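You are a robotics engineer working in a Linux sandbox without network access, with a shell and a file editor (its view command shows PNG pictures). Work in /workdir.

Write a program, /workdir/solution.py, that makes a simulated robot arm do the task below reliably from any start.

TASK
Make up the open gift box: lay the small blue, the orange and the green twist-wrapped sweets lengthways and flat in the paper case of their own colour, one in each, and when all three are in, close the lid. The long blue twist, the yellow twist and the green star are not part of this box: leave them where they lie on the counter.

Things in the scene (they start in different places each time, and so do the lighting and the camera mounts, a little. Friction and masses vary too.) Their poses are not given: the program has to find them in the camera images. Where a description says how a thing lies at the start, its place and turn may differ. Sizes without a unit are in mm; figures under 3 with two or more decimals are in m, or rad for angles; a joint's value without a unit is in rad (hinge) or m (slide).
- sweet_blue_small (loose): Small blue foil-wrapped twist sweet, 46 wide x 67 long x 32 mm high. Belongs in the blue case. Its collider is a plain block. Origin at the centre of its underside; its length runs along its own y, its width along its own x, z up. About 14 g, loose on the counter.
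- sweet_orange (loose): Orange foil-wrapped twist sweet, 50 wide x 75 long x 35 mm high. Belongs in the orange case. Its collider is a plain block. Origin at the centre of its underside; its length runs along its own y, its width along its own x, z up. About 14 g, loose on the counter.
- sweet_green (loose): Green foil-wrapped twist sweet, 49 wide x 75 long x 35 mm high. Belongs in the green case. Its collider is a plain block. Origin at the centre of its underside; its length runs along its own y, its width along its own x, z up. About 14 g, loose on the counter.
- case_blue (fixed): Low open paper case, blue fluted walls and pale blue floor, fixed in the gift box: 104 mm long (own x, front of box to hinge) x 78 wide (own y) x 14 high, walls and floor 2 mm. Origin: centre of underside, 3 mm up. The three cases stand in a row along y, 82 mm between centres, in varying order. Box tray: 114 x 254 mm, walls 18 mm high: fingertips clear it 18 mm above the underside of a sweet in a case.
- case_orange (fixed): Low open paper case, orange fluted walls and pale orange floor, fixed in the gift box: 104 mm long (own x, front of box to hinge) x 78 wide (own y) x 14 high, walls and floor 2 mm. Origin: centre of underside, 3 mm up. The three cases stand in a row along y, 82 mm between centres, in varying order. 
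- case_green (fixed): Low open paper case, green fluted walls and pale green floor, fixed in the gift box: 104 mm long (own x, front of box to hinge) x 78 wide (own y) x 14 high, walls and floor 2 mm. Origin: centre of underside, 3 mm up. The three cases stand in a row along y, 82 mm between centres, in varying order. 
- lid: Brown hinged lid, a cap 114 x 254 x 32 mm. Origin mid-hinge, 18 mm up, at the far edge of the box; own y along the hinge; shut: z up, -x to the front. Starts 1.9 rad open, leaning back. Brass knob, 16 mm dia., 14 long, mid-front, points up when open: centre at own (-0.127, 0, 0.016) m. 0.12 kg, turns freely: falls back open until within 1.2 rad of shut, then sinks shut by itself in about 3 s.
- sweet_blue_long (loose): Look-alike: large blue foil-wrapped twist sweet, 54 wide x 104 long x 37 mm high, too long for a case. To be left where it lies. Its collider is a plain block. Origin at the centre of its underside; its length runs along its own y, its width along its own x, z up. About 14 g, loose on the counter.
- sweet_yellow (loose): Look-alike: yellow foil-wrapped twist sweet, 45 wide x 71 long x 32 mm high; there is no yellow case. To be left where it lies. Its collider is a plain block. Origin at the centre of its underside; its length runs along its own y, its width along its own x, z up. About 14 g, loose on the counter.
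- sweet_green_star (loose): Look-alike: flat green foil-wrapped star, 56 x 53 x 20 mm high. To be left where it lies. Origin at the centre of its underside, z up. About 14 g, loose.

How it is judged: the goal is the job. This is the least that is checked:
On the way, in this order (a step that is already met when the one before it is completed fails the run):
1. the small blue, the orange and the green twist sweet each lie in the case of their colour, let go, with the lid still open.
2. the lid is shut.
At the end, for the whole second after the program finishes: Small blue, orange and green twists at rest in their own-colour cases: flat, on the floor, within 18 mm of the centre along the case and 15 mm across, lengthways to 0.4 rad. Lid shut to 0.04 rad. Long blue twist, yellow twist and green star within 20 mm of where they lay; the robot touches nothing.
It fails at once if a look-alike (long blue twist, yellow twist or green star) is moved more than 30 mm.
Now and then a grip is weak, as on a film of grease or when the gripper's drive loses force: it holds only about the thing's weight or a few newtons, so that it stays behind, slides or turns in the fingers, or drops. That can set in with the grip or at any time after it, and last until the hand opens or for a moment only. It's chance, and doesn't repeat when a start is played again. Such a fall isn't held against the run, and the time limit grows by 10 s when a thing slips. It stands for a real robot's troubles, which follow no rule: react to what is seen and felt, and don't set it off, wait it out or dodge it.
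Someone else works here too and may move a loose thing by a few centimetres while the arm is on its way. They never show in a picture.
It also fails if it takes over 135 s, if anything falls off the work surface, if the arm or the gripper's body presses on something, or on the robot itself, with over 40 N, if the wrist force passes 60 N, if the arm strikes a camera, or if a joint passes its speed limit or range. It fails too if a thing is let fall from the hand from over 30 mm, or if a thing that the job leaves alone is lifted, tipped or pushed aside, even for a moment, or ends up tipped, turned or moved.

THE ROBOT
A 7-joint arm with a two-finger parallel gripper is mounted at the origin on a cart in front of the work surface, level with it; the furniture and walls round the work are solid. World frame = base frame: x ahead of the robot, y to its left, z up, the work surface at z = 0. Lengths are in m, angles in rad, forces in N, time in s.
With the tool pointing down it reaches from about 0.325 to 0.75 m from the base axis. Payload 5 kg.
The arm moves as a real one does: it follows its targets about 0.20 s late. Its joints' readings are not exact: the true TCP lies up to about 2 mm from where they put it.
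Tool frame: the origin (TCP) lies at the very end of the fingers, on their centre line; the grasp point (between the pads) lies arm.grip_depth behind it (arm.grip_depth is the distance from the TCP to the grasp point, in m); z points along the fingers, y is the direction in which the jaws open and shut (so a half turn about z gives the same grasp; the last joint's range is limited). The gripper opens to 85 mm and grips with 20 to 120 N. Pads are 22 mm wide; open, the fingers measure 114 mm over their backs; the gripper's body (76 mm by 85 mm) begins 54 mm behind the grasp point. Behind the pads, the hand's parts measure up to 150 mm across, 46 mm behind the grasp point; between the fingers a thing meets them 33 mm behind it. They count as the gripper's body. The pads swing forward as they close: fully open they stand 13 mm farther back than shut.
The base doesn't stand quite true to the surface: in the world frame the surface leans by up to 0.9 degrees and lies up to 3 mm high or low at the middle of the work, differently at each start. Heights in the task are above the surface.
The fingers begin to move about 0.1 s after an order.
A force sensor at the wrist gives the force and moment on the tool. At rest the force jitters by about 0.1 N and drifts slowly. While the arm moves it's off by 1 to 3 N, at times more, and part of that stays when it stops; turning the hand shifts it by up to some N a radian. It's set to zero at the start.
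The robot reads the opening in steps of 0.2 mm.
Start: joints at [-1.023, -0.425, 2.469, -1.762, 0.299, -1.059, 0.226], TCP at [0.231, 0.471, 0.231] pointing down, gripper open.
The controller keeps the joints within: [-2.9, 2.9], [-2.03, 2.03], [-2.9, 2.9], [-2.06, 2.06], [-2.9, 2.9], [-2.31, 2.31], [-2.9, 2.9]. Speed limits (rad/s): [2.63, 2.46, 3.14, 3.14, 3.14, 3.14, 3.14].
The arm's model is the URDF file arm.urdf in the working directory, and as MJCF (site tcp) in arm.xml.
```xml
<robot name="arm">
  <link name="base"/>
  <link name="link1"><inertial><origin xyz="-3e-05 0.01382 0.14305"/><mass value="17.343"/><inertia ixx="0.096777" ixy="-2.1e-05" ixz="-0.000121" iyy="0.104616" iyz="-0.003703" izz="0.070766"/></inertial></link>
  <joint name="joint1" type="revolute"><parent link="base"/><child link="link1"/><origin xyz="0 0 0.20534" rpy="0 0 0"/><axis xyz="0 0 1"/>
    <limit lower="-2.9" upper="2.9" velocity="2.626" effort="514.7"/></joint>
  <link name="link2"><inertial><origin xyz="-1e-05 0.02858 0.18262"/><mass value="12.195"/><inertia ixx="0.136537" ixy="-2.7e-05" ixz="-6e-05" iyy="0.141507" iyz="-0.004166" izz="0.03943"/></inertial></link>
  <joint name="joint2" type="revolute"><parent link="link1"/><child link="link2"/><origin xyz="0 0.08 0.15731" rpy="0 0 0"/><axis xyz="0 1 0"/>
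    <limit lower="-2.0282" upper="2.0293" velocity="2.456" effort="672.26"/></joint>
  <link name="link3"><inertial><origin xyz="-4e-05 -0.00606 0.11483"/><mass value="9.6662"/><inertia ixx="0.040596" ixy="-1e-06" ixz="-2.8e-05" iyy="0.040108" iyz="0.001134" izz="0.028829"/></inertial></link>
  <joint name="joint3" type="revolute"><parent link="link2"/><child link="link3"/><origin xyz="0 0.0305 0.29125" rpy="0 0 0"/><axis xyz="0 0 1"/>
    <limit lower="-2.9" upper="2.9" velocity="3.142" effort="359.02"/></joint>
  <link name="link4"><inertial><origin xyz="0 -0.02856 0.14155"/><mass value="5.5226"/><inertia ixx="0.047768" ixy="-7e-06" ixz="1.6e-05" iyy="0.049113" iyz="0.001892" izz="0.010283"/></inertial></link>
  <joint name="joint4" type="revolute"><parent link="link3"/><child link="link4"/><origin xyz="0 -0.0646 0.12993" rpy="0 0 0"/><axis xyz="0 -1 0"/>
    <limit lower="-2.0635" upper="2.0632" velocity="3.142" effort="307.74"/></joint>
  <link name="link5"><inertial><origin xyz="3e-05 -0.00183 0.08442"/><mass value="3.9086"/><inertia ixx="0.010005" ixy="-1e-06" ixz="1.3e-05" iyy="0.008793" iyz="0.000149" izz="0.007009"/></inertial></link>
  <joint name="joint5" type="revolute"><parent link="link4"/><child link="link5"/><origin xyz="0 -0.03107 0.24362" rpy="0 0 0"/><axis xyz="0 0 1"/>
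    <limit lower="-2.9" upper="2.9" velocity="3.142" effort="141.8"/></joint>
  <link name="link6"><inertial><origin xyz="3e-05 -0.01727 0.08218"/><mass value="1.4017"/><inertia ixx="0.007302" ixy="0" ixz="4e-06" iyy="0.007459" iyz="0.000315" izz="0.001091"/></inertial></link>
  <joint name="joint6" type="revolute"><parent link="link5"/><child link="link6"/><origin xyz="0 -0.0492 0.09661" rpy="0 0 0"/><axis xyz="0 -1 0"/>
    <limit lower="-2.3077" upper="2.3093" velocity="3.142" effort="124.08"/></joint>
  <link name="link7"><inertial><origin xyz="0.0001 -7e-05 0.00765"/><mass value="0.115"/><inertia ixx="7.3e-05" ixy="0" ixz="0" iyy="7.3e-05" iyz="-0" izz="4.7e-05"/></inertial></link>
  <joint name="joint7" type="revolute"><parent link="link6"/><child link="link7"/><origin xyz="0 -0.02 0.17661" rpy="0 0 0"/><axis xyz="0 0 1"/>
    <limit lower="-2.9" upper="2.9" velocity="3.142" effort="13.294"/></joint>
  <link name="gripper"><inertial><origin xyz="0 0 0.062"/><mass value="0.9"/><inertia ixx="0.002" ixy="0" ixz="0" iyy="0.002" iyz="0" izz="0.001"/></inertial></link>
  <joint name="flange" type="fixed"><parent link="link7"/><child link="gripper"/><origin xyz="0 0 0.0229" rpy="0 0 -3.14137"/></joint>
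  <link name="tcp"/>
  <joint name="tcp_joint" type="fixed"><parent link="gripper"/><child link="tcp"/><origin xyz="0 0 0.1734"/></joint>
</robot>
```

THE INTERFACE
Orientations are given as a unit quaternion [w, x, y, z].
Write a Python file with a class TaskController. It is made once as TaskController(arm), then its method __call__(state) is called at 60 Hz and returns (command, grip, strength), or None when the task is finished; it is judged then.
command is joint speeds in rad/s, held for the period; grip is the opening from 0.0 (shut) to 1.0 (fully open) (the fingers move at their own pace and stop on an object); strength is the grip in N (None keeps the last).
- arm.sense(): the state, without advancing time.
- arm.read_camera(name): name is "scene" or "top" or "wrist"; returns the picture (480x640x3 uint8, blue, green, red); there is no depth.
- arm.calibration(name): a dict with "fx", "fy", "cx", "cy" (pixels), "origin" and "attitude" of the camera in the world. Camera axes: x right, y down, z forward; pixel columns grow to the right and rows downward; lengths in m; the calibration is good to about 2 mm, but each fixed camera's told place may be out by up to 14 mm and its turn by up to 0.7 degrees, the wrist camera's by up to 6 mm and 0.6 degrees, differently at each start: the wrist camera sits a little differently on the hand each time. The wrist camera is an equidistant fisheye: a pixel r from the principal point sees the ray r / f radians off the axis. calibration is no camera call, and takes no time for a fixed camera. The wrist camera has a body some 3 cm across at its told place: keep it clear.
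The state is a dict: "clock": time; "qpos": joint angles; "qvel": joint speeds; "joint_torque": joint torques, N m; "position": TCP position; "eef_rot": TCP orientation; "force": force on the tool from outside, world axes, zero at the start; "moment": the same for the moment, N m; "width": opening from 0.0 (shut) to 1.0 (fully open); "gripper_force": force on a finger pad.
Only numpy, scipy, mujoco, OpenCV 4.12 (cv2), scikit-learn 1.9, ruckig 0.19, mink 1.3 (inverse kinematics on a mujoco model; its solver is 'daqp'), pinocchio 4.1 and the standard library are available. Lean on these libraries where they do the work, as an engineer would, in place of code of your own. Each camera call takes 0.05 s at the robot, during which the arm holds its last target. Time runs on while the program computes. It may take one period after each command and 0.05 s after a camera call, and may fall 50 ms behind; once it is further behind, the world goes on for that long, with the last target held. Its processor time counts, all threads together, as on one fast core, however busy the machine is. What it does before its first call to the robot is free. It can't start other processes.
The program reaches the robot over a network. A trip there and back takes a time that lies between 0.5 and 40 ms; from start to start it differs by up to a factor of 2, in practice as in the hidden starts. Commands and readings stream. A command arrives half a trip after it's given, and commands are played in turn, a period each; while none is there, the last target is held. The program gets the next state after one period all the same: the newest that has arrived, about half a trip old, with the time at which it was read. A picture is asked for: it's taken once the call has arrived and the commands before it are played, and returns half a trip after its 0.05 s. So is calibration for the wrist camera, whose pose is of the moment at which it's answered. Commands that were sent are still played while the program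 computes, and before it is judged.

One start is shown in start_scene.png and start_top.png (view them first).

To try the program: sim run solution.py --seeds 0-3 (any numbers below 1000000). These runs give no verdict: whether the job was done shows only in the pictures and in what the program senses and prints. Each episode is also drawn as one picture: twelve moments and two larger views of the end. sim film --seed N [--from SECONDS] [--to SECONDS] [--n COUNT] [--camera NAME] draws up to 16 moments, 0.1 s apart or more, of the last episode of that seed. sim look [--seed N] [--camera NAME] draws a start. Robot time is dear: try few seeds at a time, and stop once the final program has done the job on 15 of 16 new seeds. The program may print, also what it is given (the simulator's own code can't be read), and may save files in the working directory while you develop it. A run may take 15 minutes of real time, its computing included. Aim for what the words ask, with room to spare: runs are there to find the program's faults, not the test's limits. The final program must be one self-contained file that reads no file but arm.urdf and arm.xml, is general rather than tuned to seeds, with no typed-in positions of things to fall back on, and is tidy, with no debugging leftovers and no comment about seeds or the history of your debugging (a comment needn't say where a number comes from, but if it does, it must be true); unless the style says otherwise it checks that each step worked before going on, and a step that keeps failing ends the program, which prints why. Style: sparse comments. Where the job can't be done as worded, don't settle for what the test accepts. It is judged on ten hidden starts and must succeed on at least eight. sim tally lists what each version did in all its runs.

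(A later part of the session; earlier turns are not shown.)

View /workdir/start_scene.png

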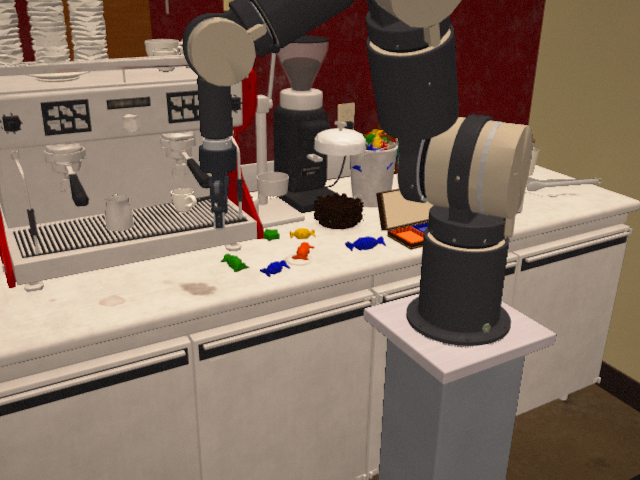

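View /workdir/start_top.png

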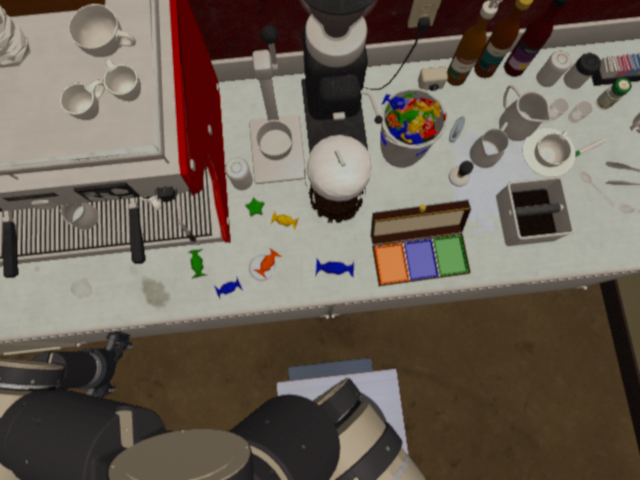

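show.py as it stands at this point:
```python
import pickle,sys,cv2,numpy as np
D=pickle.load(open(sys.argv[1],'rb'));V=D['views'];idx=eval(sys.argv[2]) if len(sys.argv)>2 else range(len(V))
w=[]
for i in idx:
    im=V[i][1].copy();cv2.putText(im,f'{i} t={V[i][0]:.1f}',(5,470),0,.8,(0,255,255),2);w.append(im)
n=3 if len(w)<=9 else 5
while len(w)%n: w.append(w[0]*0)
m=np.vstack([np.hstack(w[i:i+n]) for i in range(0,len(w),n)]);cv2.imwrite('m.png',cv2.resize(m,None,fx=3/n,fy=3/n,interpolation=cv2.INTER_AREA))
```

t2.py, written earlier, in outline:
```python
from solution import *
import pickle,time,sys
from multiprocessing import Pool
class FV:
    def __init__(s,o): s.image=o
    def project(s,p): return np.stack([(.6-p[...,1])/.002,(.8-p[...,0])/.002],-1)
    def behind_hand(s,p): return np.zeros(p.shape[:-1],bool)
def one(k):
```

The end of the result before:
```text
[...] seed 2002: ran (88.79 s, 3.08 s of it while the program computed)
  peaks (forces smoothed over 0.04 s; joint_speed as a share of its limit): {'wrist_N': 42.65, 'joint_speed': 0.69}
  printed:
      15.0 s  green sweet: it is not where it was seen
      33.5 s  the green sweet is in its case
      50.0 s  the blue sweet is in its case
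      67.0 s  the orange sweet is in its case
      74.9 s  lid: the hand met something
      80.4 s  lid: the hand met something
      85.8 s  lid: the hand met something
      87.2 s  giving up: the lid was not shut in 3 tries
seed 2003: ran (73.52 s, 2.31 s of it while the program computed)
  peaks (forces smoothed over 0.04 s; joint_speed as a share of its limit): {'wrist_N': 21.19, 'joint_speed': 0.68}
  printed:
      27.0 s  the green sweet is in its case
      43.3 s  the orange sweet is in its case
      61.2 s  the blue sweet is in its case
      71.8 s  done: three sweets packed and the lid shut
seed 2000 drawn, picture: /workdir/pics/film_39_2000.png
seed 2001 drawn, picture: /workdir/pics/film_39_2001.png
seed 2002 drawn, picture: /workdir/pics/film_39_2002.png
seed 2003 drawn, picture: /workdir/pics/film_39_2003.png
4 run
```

```bash
cd /workdir && sim film --seed 2002 --from 72 --to 77 --n 12
```

View /workdir/pics/film_39_2002.png

```text
picture: /workdir/pics/part_2_2002.png
```

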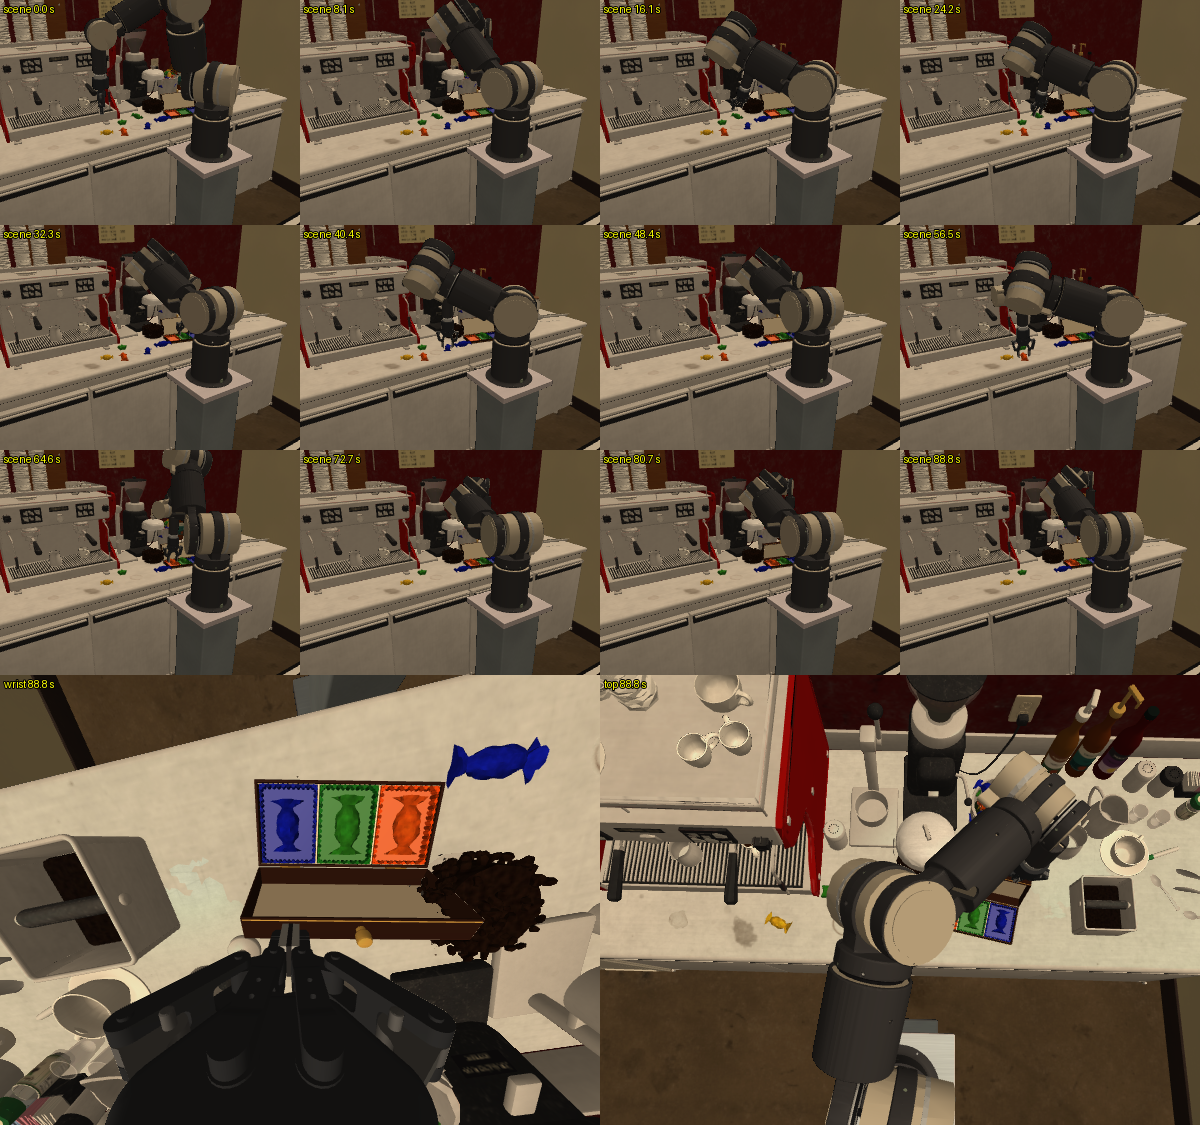

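```bash
cd /workdir && sim film --seed 2002 --from 72 --to 76 --n 12 --camera wrist;  sim film --seed 2002 --from 72.5 --to 75.5 --n 6 --camera top
```

View /workdir/pics/part_3_2002.png

View /workdir/pics/part_4_2002.png

```text
picture: /workdir/pics/part_3_2002.png
picture: /workdir/pics/part_4_2002.png
```

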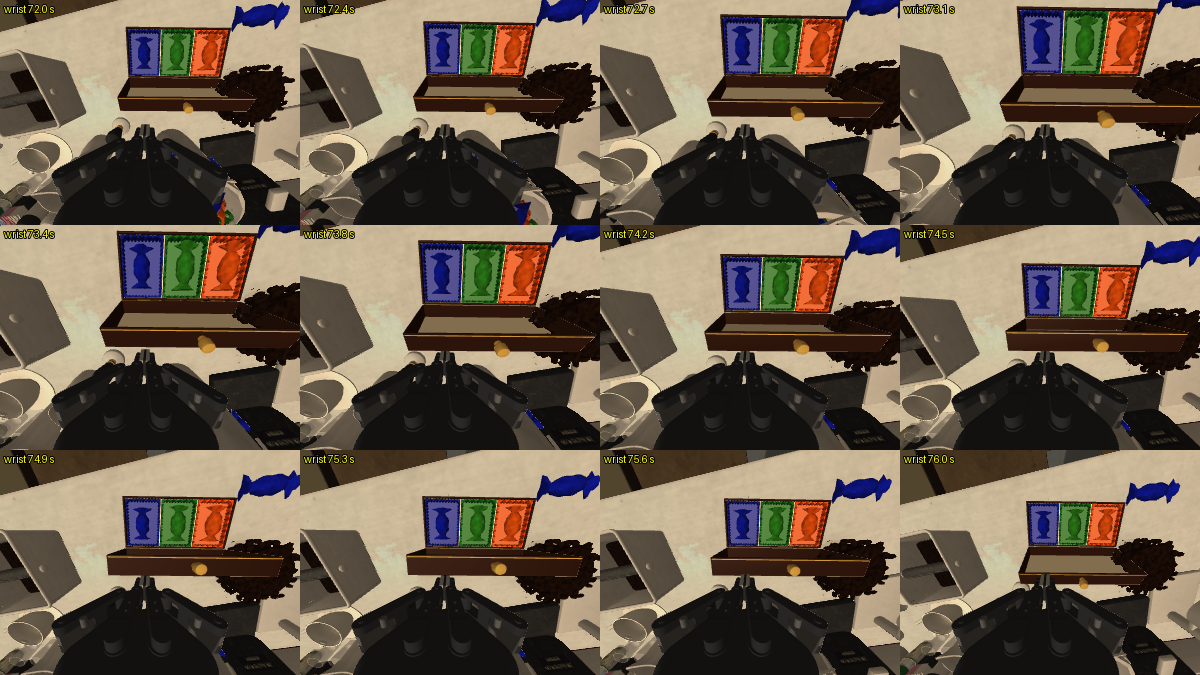

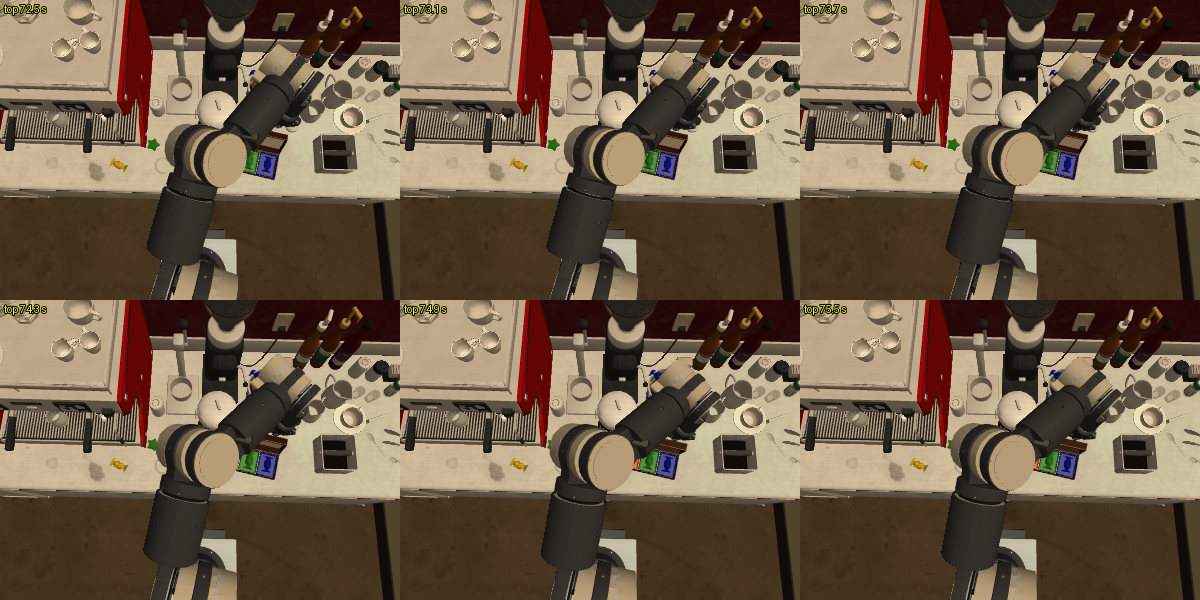

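```bash
cd /workdir && cat > lidonly.py <<'E'

_B3 = TaskController
class TaskController(_B3):
    def pack(s,n):
        yield s.target
    def inspect(s):
        yield s.target
        return []
    def follow(s,knots,speed,span=None,shortest=.2):
        if speed!=.05 or len(knots)<8:
            return (yield from super().follow(knots,speed,span,shortest))
        np.set_printoptions(precision=1,suppress=True);Rb=rot('z',s.box.yaw);h=s.box.on_lid(np.zeros(3),0);F0=np.array(s.state['force']);M0=np.array(s.state['moment'])
        print('tool',(Rb.T@from_quat(s.state['eef_rot'])).round(2).tolist(),'q',s.target.round(2).tolist(),'w',s.opening())
        for i,t in enumerate(super().follow(knots,speed,span,shortest)):
            F=(s.state['force']-F0)@Rb
            if i%12==0 or (np.linalg.norm(F)>4 and i%2==0): print(i,1000*(s.state['position']-h)@Rb,1000*(s.planner.pose(t)[0]-h)@Rb,F,(s.state['moment']-M0)@Rb*10)
            yield t
    def close_lid(s):
        try: yield from s.push_lid()
        except Retry as e: print(e)
        yield from s.hold(.3); yield from s.snap()
E
cat solution.py dev.py lidonly.py > run_lid.py; sim run run_lid.py --seeds 2002; grep -n -i -E "pad|finger|geom" arm.xml | head
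```

```text
seed 2002: ran (17.8 s, 0.88 s of it while the program computed)
  peaks (forces smoothed over 0.04 s; joint_speed as a share of its limit): {'wrist_N': 35.95, 'joint_speed': 0.68}
  printed:
      10.2 s  surface [ 0.0051 -0.0054 -0.0034] mount [ 0.0716  0.005  -0.1417] box [ 0.4903 -0.2136  0.0032] -0.220 ['star', 'yellow', 'green', 'long blue', 'blue', 'orange']
    LOG d/r_0.2358_0.0157.pkl
    tool [[-1.0, -0.0, -0.0], [-0.0, 1.0, -0.0], [0.0, -0.0, -1.0]] q [-0.25, 1.37, -0.9, -0.55, 0.89, -1.42, 2.69] w 0.0
    0 [ 88.2 -70.   76.8] [ 88.4 -70.   76.6] [0. 0. 0.] [0. 0. 0.]
    12 [ 88.4 -70.1  76.6] [ 86.9 -70.   77.9] [ 0.2  0.4 -0.1] [0.  0.  0.1]
    24 [ 86.4 -70.   77.1] [ 80.6 -70.   82.8] [ 0.2  0.  -0.7] [-0.  -0.1  0.1]
    36 [ 80.8 -69.9  82. ] [ 72.3 -70.   88.3] [ 0.2  0.6 -0.1] [-0.  -0.2  0. ]
    48 [ 73.5 -69.7  88.7] [ 63.5 -70.   93.1] [ 0.5  0.4 -0.3] [-0.1 -0.9  0.1]
    60 [ 64.6 -69.9  92.9] [ 54.3 -70.   97.2] [0.6 0.5 0.9] [ 0.2 -1.9  0. ]
    72 [ 55.2 -70.   96.5] [ 44.9 -70.  100.5] [ 0.5 -0.2  0.2] [-0.2 -1.3  0. ]
    84 [ 45.8 -70.1 100. ] [ 35.2 -70.  102.9] [ 0.1  0.1 -0.6] [-0.6 -0.9  0. ]
    96 [ 36.2 -70.1 102.5] [ 25.3 -70.  104.5] [1.  0.4 0.7] [-0.5 -0.9  0. ]
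    98 [ 34.7 -70.1 102.9] [ 34.7 -70.1 102.9] [11.5 -2.9 -4.3] [ -6.2 -23.4   0.4]
    100 [ 34.1 -70.2 103.2] [ 34.7 -70.1 102.9] [ 22.8  -1.3 -17.1] [ -2.8 -45.4   0.1]
    102 [ 33.7 -70.3 103.5] [ 34.7 -70.1 102.9] [ 31.9  -1.9 -26.5] [ -4.3 -63.6   0.2]
    the hand met something
      16.1 s  done: three sweets packed and the lid shut
seed 2002 drawn, picture: /workdir/pics/film_40_2002.png
1 run
```

```bash
cd /workdir && python show.py d/r_0.2358_0.0157.pkl '[1,2,3,4,5]'; sim look --seed 2002 --camera scene; sim look --seed 2002 --camera top; ls -t pics | head -3
```

View /workdir/m.png

```text
picture: /workdir/pics/look_120.png
picture: /workdir/pics/look_121.png
look_121.png
look_120.png
film_40_2002.png
```

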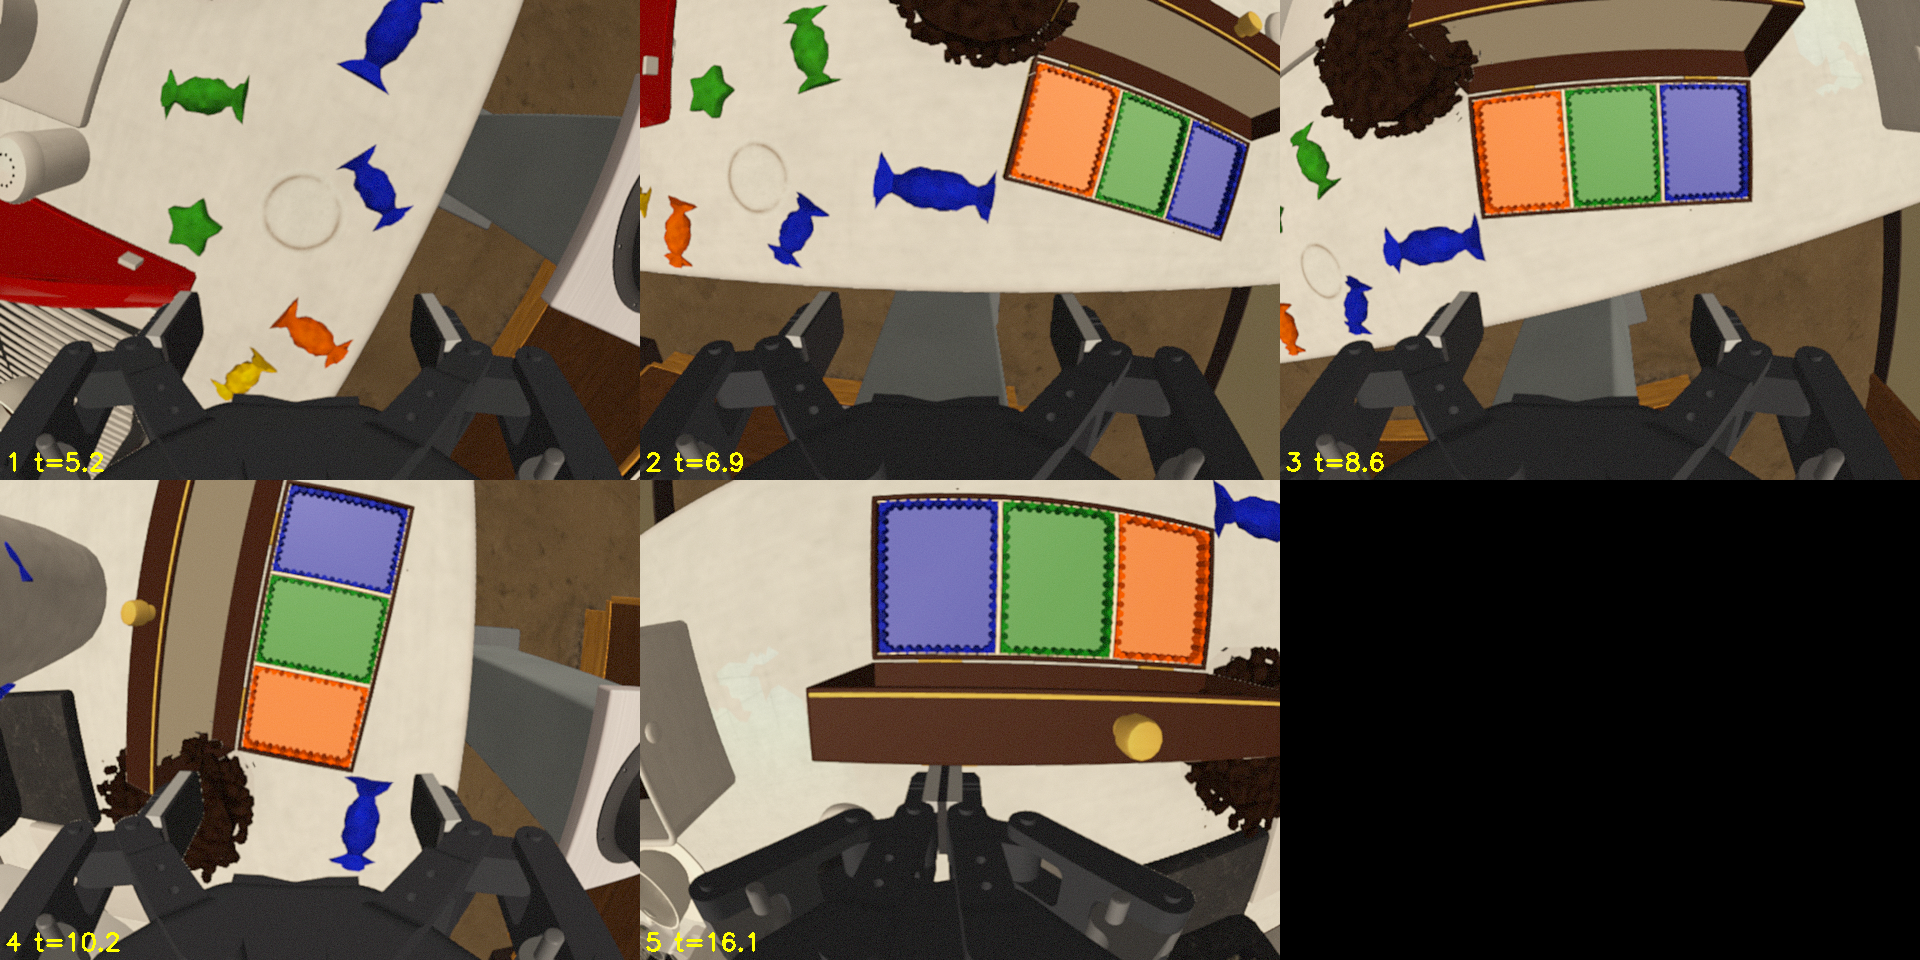

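```bash
cd /workdir && python - <<'E'
import cv2,numpy as np
a=cv2.imread('pics/look_120.png');b=cv2.imread('pics/look_121.png');print(a.shape,b.shape)
h,w=a.shape[:2]
A=cv2.resize(a[int(.2*h):int(.6*h),int(.38*w):int(.72*w)],(900,800),interpolation=cv2.INTER_CUBIC);B=cv2.resize(b[int(.22*h):int(.62*h),int(.42*w):int(.76*w)],(900,800),interpolation=cv2.INTER_CUBIC)
cv2.imwrite('m.png',(255*(np.hstack([A,B])/255)**.7).astype('u1'))
E
```

View /workdir/m.png

```text
(480, 640, 3) (480, 640, 3)
```

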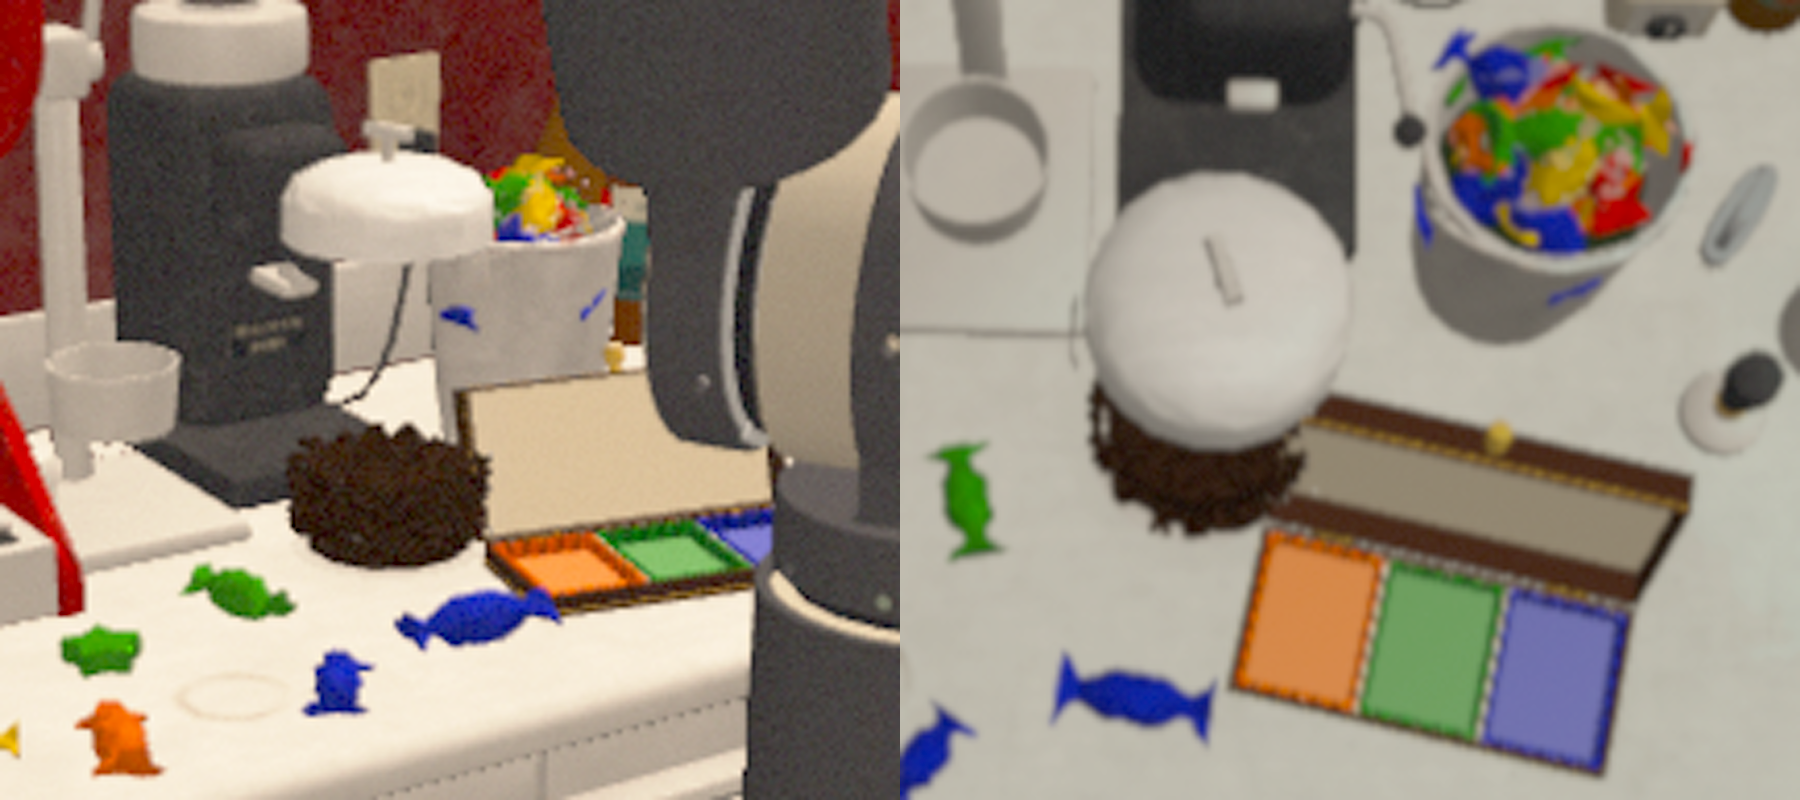

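```bash
cd /workdir && cat > t11.py <<'E'
from t2 import *
rows=[]
def corner(b,th,z=.032): return (b.on_lid([-.114,.127,z],th)[:2]-[.635,-.058])*1000
for k in O:
    b=box_from_cases(Chart(FV(O[k]),np.zeros(3),.017).cases());rows.append((k,b))
rows+= [('2002*',Box(np.array([.4903,-.2136,0]),-.22,{}))]
import glob
for f in glob.glob('old/r_*'): rows.append((f,Box(**pickle.load(open(f,'rb'))['box'])))
rows.sort(key=lambda r:np.linalg.norm(corner(r[1],1.5)))
for k,b in rows[:34]: print(k,b.origin[:2],round(b.yaw,2),corner(b,1.9).round(),corner(b,1.5).round(),np.linalg.norm(corner(b,1.5)).round())
B=np.array([[*b.origin[:2],b.yaw] for k,b in rows]);print(B.min(0),B.max(0))
E
python t11.py
```

```text
118 [ 0.491 -0.215] -0.18 [  1. -54.] [-42. -46.] 62.0
2002* [ 0.49  -0.214] -0.22 [  4. -59.] [-38. -49.] 62.0
183 [ 0.493 -0.221] -0.27 [ 12. -73.] [-30. -62.] 69.0
179 [ 0.489 -0.221] -0.24 [  5. -69.] [-37. -59.] 69.0
141 [ 0.476 -0.21 ] -0.2 [-12. -52.] [-55. -43.] 70.0
174 [ 0.489 -0.223] -0.06 [-15. -47.] [-58. -44.] 73.0
191 [ 0.492 -0.228] -0.07 [-10. -53.] [-53. -50.] 73.0
194 [ 0.486 -0.218] -0.02 [-22. -35.] [-66. -34.] 74.0
old/r_0.2237_0.0384.pkl [ 0.495 -0.227] 0.04 [-21. -38.] [-64. -39.] 75.0
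147 [ 0.494 -0.228] 0.03 [-20. -40.] [-64. -41.] 76.0
119 [ 0.49  -0.232] -0.22 [  4. -77.] [-38. -68.] 78.0
197 [ 0.489 -0.223] 0.03 [-26. -34.] [-69. -36.] 78.0
158 [ 0.491 -0.229] 0.05 [-26. -38.] [-69. -40.] 80.0
198 [ 0.485 -0.221] 0.02 [-29. -33.] [-73. -34.] 80.0
105 [ 0.477 -0.209] 0.0 [-34. -24.] [-78. -24.] 81.0
104 [ 0.484 -0.231] -0.25 [  1. -81.] [-41. -70.] 81.0
108 [ 0.486 -0.236] -0.1 [-13. -64.] [-56. -60.] 82.0
109 [ 0.471 -0.222] -0.11 [-26. -51.] [-69. -46.] 83.0
159 [ 0.483 -0.239] -0.14 [-11. -73.] [-54. -67.] 86.0
133 [ 0.493 -0.249] 0.04 [-24. -58.] [-67. -60.] 90.0
154 [ 0.473 -0.237] -0.18 [-16. -77.] [-59. -69.] 91.0
110 [ 0.488 -0.249] -0.03 [-20. -67.] [-63. -66.] 91.0
140 [ 0.478 -0.242] -0.18 [-12. -81.] [-55. -73.] 91.0
161 [ 0.467 -0.232] -0.15 [-26. -67.] [-69. -60.] 92.0
180 [ 0.475 -0.242] -0.19 [-14. -82.] [-57. -74.] 94.0
157 [ 0.457 -0.226] -0.19 [-32. -66.] [-75. -58.] 94.0
181 [ 0.483 -0.242] 0.06 [-36. -50.] [-79. -53.] 95.0
134 [ 0.495 -0.251] 0.15 [-36. -49.] [-79. -56.] 96.0
112 [ 0.448 -0.219] -0.31 [-30. -79.] [-71. -65.] 96.0
124 [ 0.483 -0.232] 0.14 [-47. -30.] [-90. -36.] 97.0
172 [ 0.452 -0.219] -0.11 [-45. -49.] [-88. -44.] 99.0
143 [ 0.469 -0.215] 0.08 [-53. -20.] [-97. -24.] 99.0
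153 [ 0.491 -0.245] 0.2 [-48. -37.] [-90. -46.] 101.0
128 [ 0.476 -0.253] -0.08 [-25. -78.] [-68. -75.] 101.0
[ 0.422 -0.351 -0.312] [ 0.522 -0.193  0.287]
```

```bash
cd /workdir && sed -i 's/if i%12==0 or (np.linalg.norm(F)>4 and i%2==0)/if i%48==0 or (np.linalg.norm(F)>4 and i%2==0)/' lidonly.py; cat solution.py dev.py lidonly.py > run_lid.py; sim run run_lid.py --seeds 118,183,141
```

```text
seed 118: ran (18.03 s, 0.94 s of it while the program computed)
  peaks (forces smoothed over 0.04 s; joint_speed as a share of its limit): {'wrist_N': 45.93, 'joint_speed': 0.68}; upsets: ['sweet_blue_small was moved 15 mm at 4.4 s']
  printed:
      10.3 s  surface [ 0.0047 -0.0066  0.0115] mount [ 0.0734  0.0058 -0.1439] box [ 0.492  -0.2151 -0.001 ] -0.167 ['star', 'long blue', 'green', 'blue', 'orange', 'yellow']
    LOG d/r_0.2352_0.0126.pkl
    tool [[-1.0, -0.0, -0.0], [-0.0, 1.0, -0.0], [0.0, -0.0, -1.0]] q [-0.25, 1.38, -0.9, -0.53, 0.89, -1.42, 2.65] w 0.0
    0 [ 88.2 -70.   76.8] [ 88.4 -70.   76.6] [0. 0. 0.] [0. 0. 0.]
    48 [ 73.9 -69.7  88.5] [ 63.5 -70.   93.1] [ 0.5 -0.  -0. ] [-0.1 -0.7 -0.1]
    96 [ 36.6 -70.1 102.5] [ 25.3 -70.  104.5] [ 0.9 -0.4  0.8] [-0.1 -2.  -0.1]
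    98 [ 35.5 -70.2 102.8] [ 35.5 -70.2 102.8] [17.9 -3.9 -9. ] [ -7.1 -36.4   0. ]
    100 [ 35.1 -70.3 103.1] [ 35.5 -70.2 102.8] [ 26.2  -1.4 -19.3] [ -2.4 -52.5  -0.3]
    102 [ 34.6 -70.3 103.3] [ 35.5 -70.2 102.8] [ 37.7  -6.7 -28. ] [-13.5 -75.4   0.3]
    the hand met something
      16.4 s  done: three sweets packed and the lid shut
seed 183: ran (19.99 s, 0.91 s of it while the program computed)
  peaks (forces smoothed over 0.04 s; joint_speed as a share of its limit): {'wrist_N': 1.55, 'joint_speed': 0.67}; upsets: ['sweet_blue_small was moved 30 mm at 3.4 s']
  printed:
      10.3 s  surface [ 0.0065 -0.0055  0.0087] mount [ 0.0773  0.0076 -0.1412] box [ 0.4935 -0.2183  0.0019] -0.247 ['star', 'green', 'blue', 'long blue', 'orange', 'yellow']
    LOG d/r_0.2626_-0.0199.pkl
    tool [[-1.0, -0.0, -0.0], [-0.0, 1.0, -0.0], [0.0, -0.0, -1.0]] q [-0.27, 1.38, -0.9, -0.53, 0.89, -1.43, 2.71] w 0.0
    0 [ 88.2 -69.9  76.8] [ 88.4 -70.   76.6] [0. 0. 0.] [0. 0. 0.]
    48 [ 73.5 -69.6  88.7] [ 63.5 -70.   93.1] [ 0.4 -0.4  0. ] [-0.1 -0.9 -0.1]
    96 [ 36.2 -70.  102.5] [ 25.3 -70.  104.5] [0.7 0.  0.4] [ 0.1 -1.1 -0.1]
    144 [ -3.6 -70.  104.2] [-14.5 -70.  102.6] [0.5 0.2 0.5] [ 0.2 -0.4 -0.1]
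      18.3 s  done: three sweets packed and the lid shut
seed 141: ran (20.3 s, 0.92 s of it while the program computed)
  peaks (forces smoothed over 0.04 s; joint_speed as a share of its limit): {'wrist_N': 1.78, 'joint_speed': 0.68}
  printed:
      10.6 s  surface [0.0036 0.0003 0.0036] mount [ 0.0769  0.0024 -0.138 ] box [ 0.4824 -0.2107  0.003 ] -0.196 ['star', 'yellow', 'long blue', 'orange', 'green', 'blue']
    LOG d/r_0.2302_0.0048.pkl
    tool [[-1.0, -0.0, -0.0], [-0.0, 1.0, -0.0], [0.0, -0.0, -1.0]] q [-0.23, 1.36, -0.9, -0.59, 0.89, -1.41, 2.65] w 0.0
    0 [ 88.  -70.   77.1] [ 88.3 -69.9  76.6] [0. 0. 0.] [0. 0. 0.]
    48 [ 73.3 -69.8  88.9] [ 63.4 -69.9  93.1] [ 0.6  0.  -0.4] [-0.1 -0.8  0. ]
    96 [ 36.  -70.1 102.7] [ 25.2 -69.9 104.5] [ 0.5 -0.4  1. ] [-0.5 -1.  -0. ]
    144 [ -3.8 -70.  104.4] [-14.6 -69.9 102.6] [ 1.  -0.   0.4] [-0.1 -0.3 -0.1]
      18.6 s  done: three sweets packed and the lid shut
seed 118 drawn, picture: /workdir/pics/film_43_118.png
seed 141 drawn, picture: /workdir/pics/film_43_141.png
seed 183 drawn, picture: /workdir/pics/film_43_183.png
3 run
```

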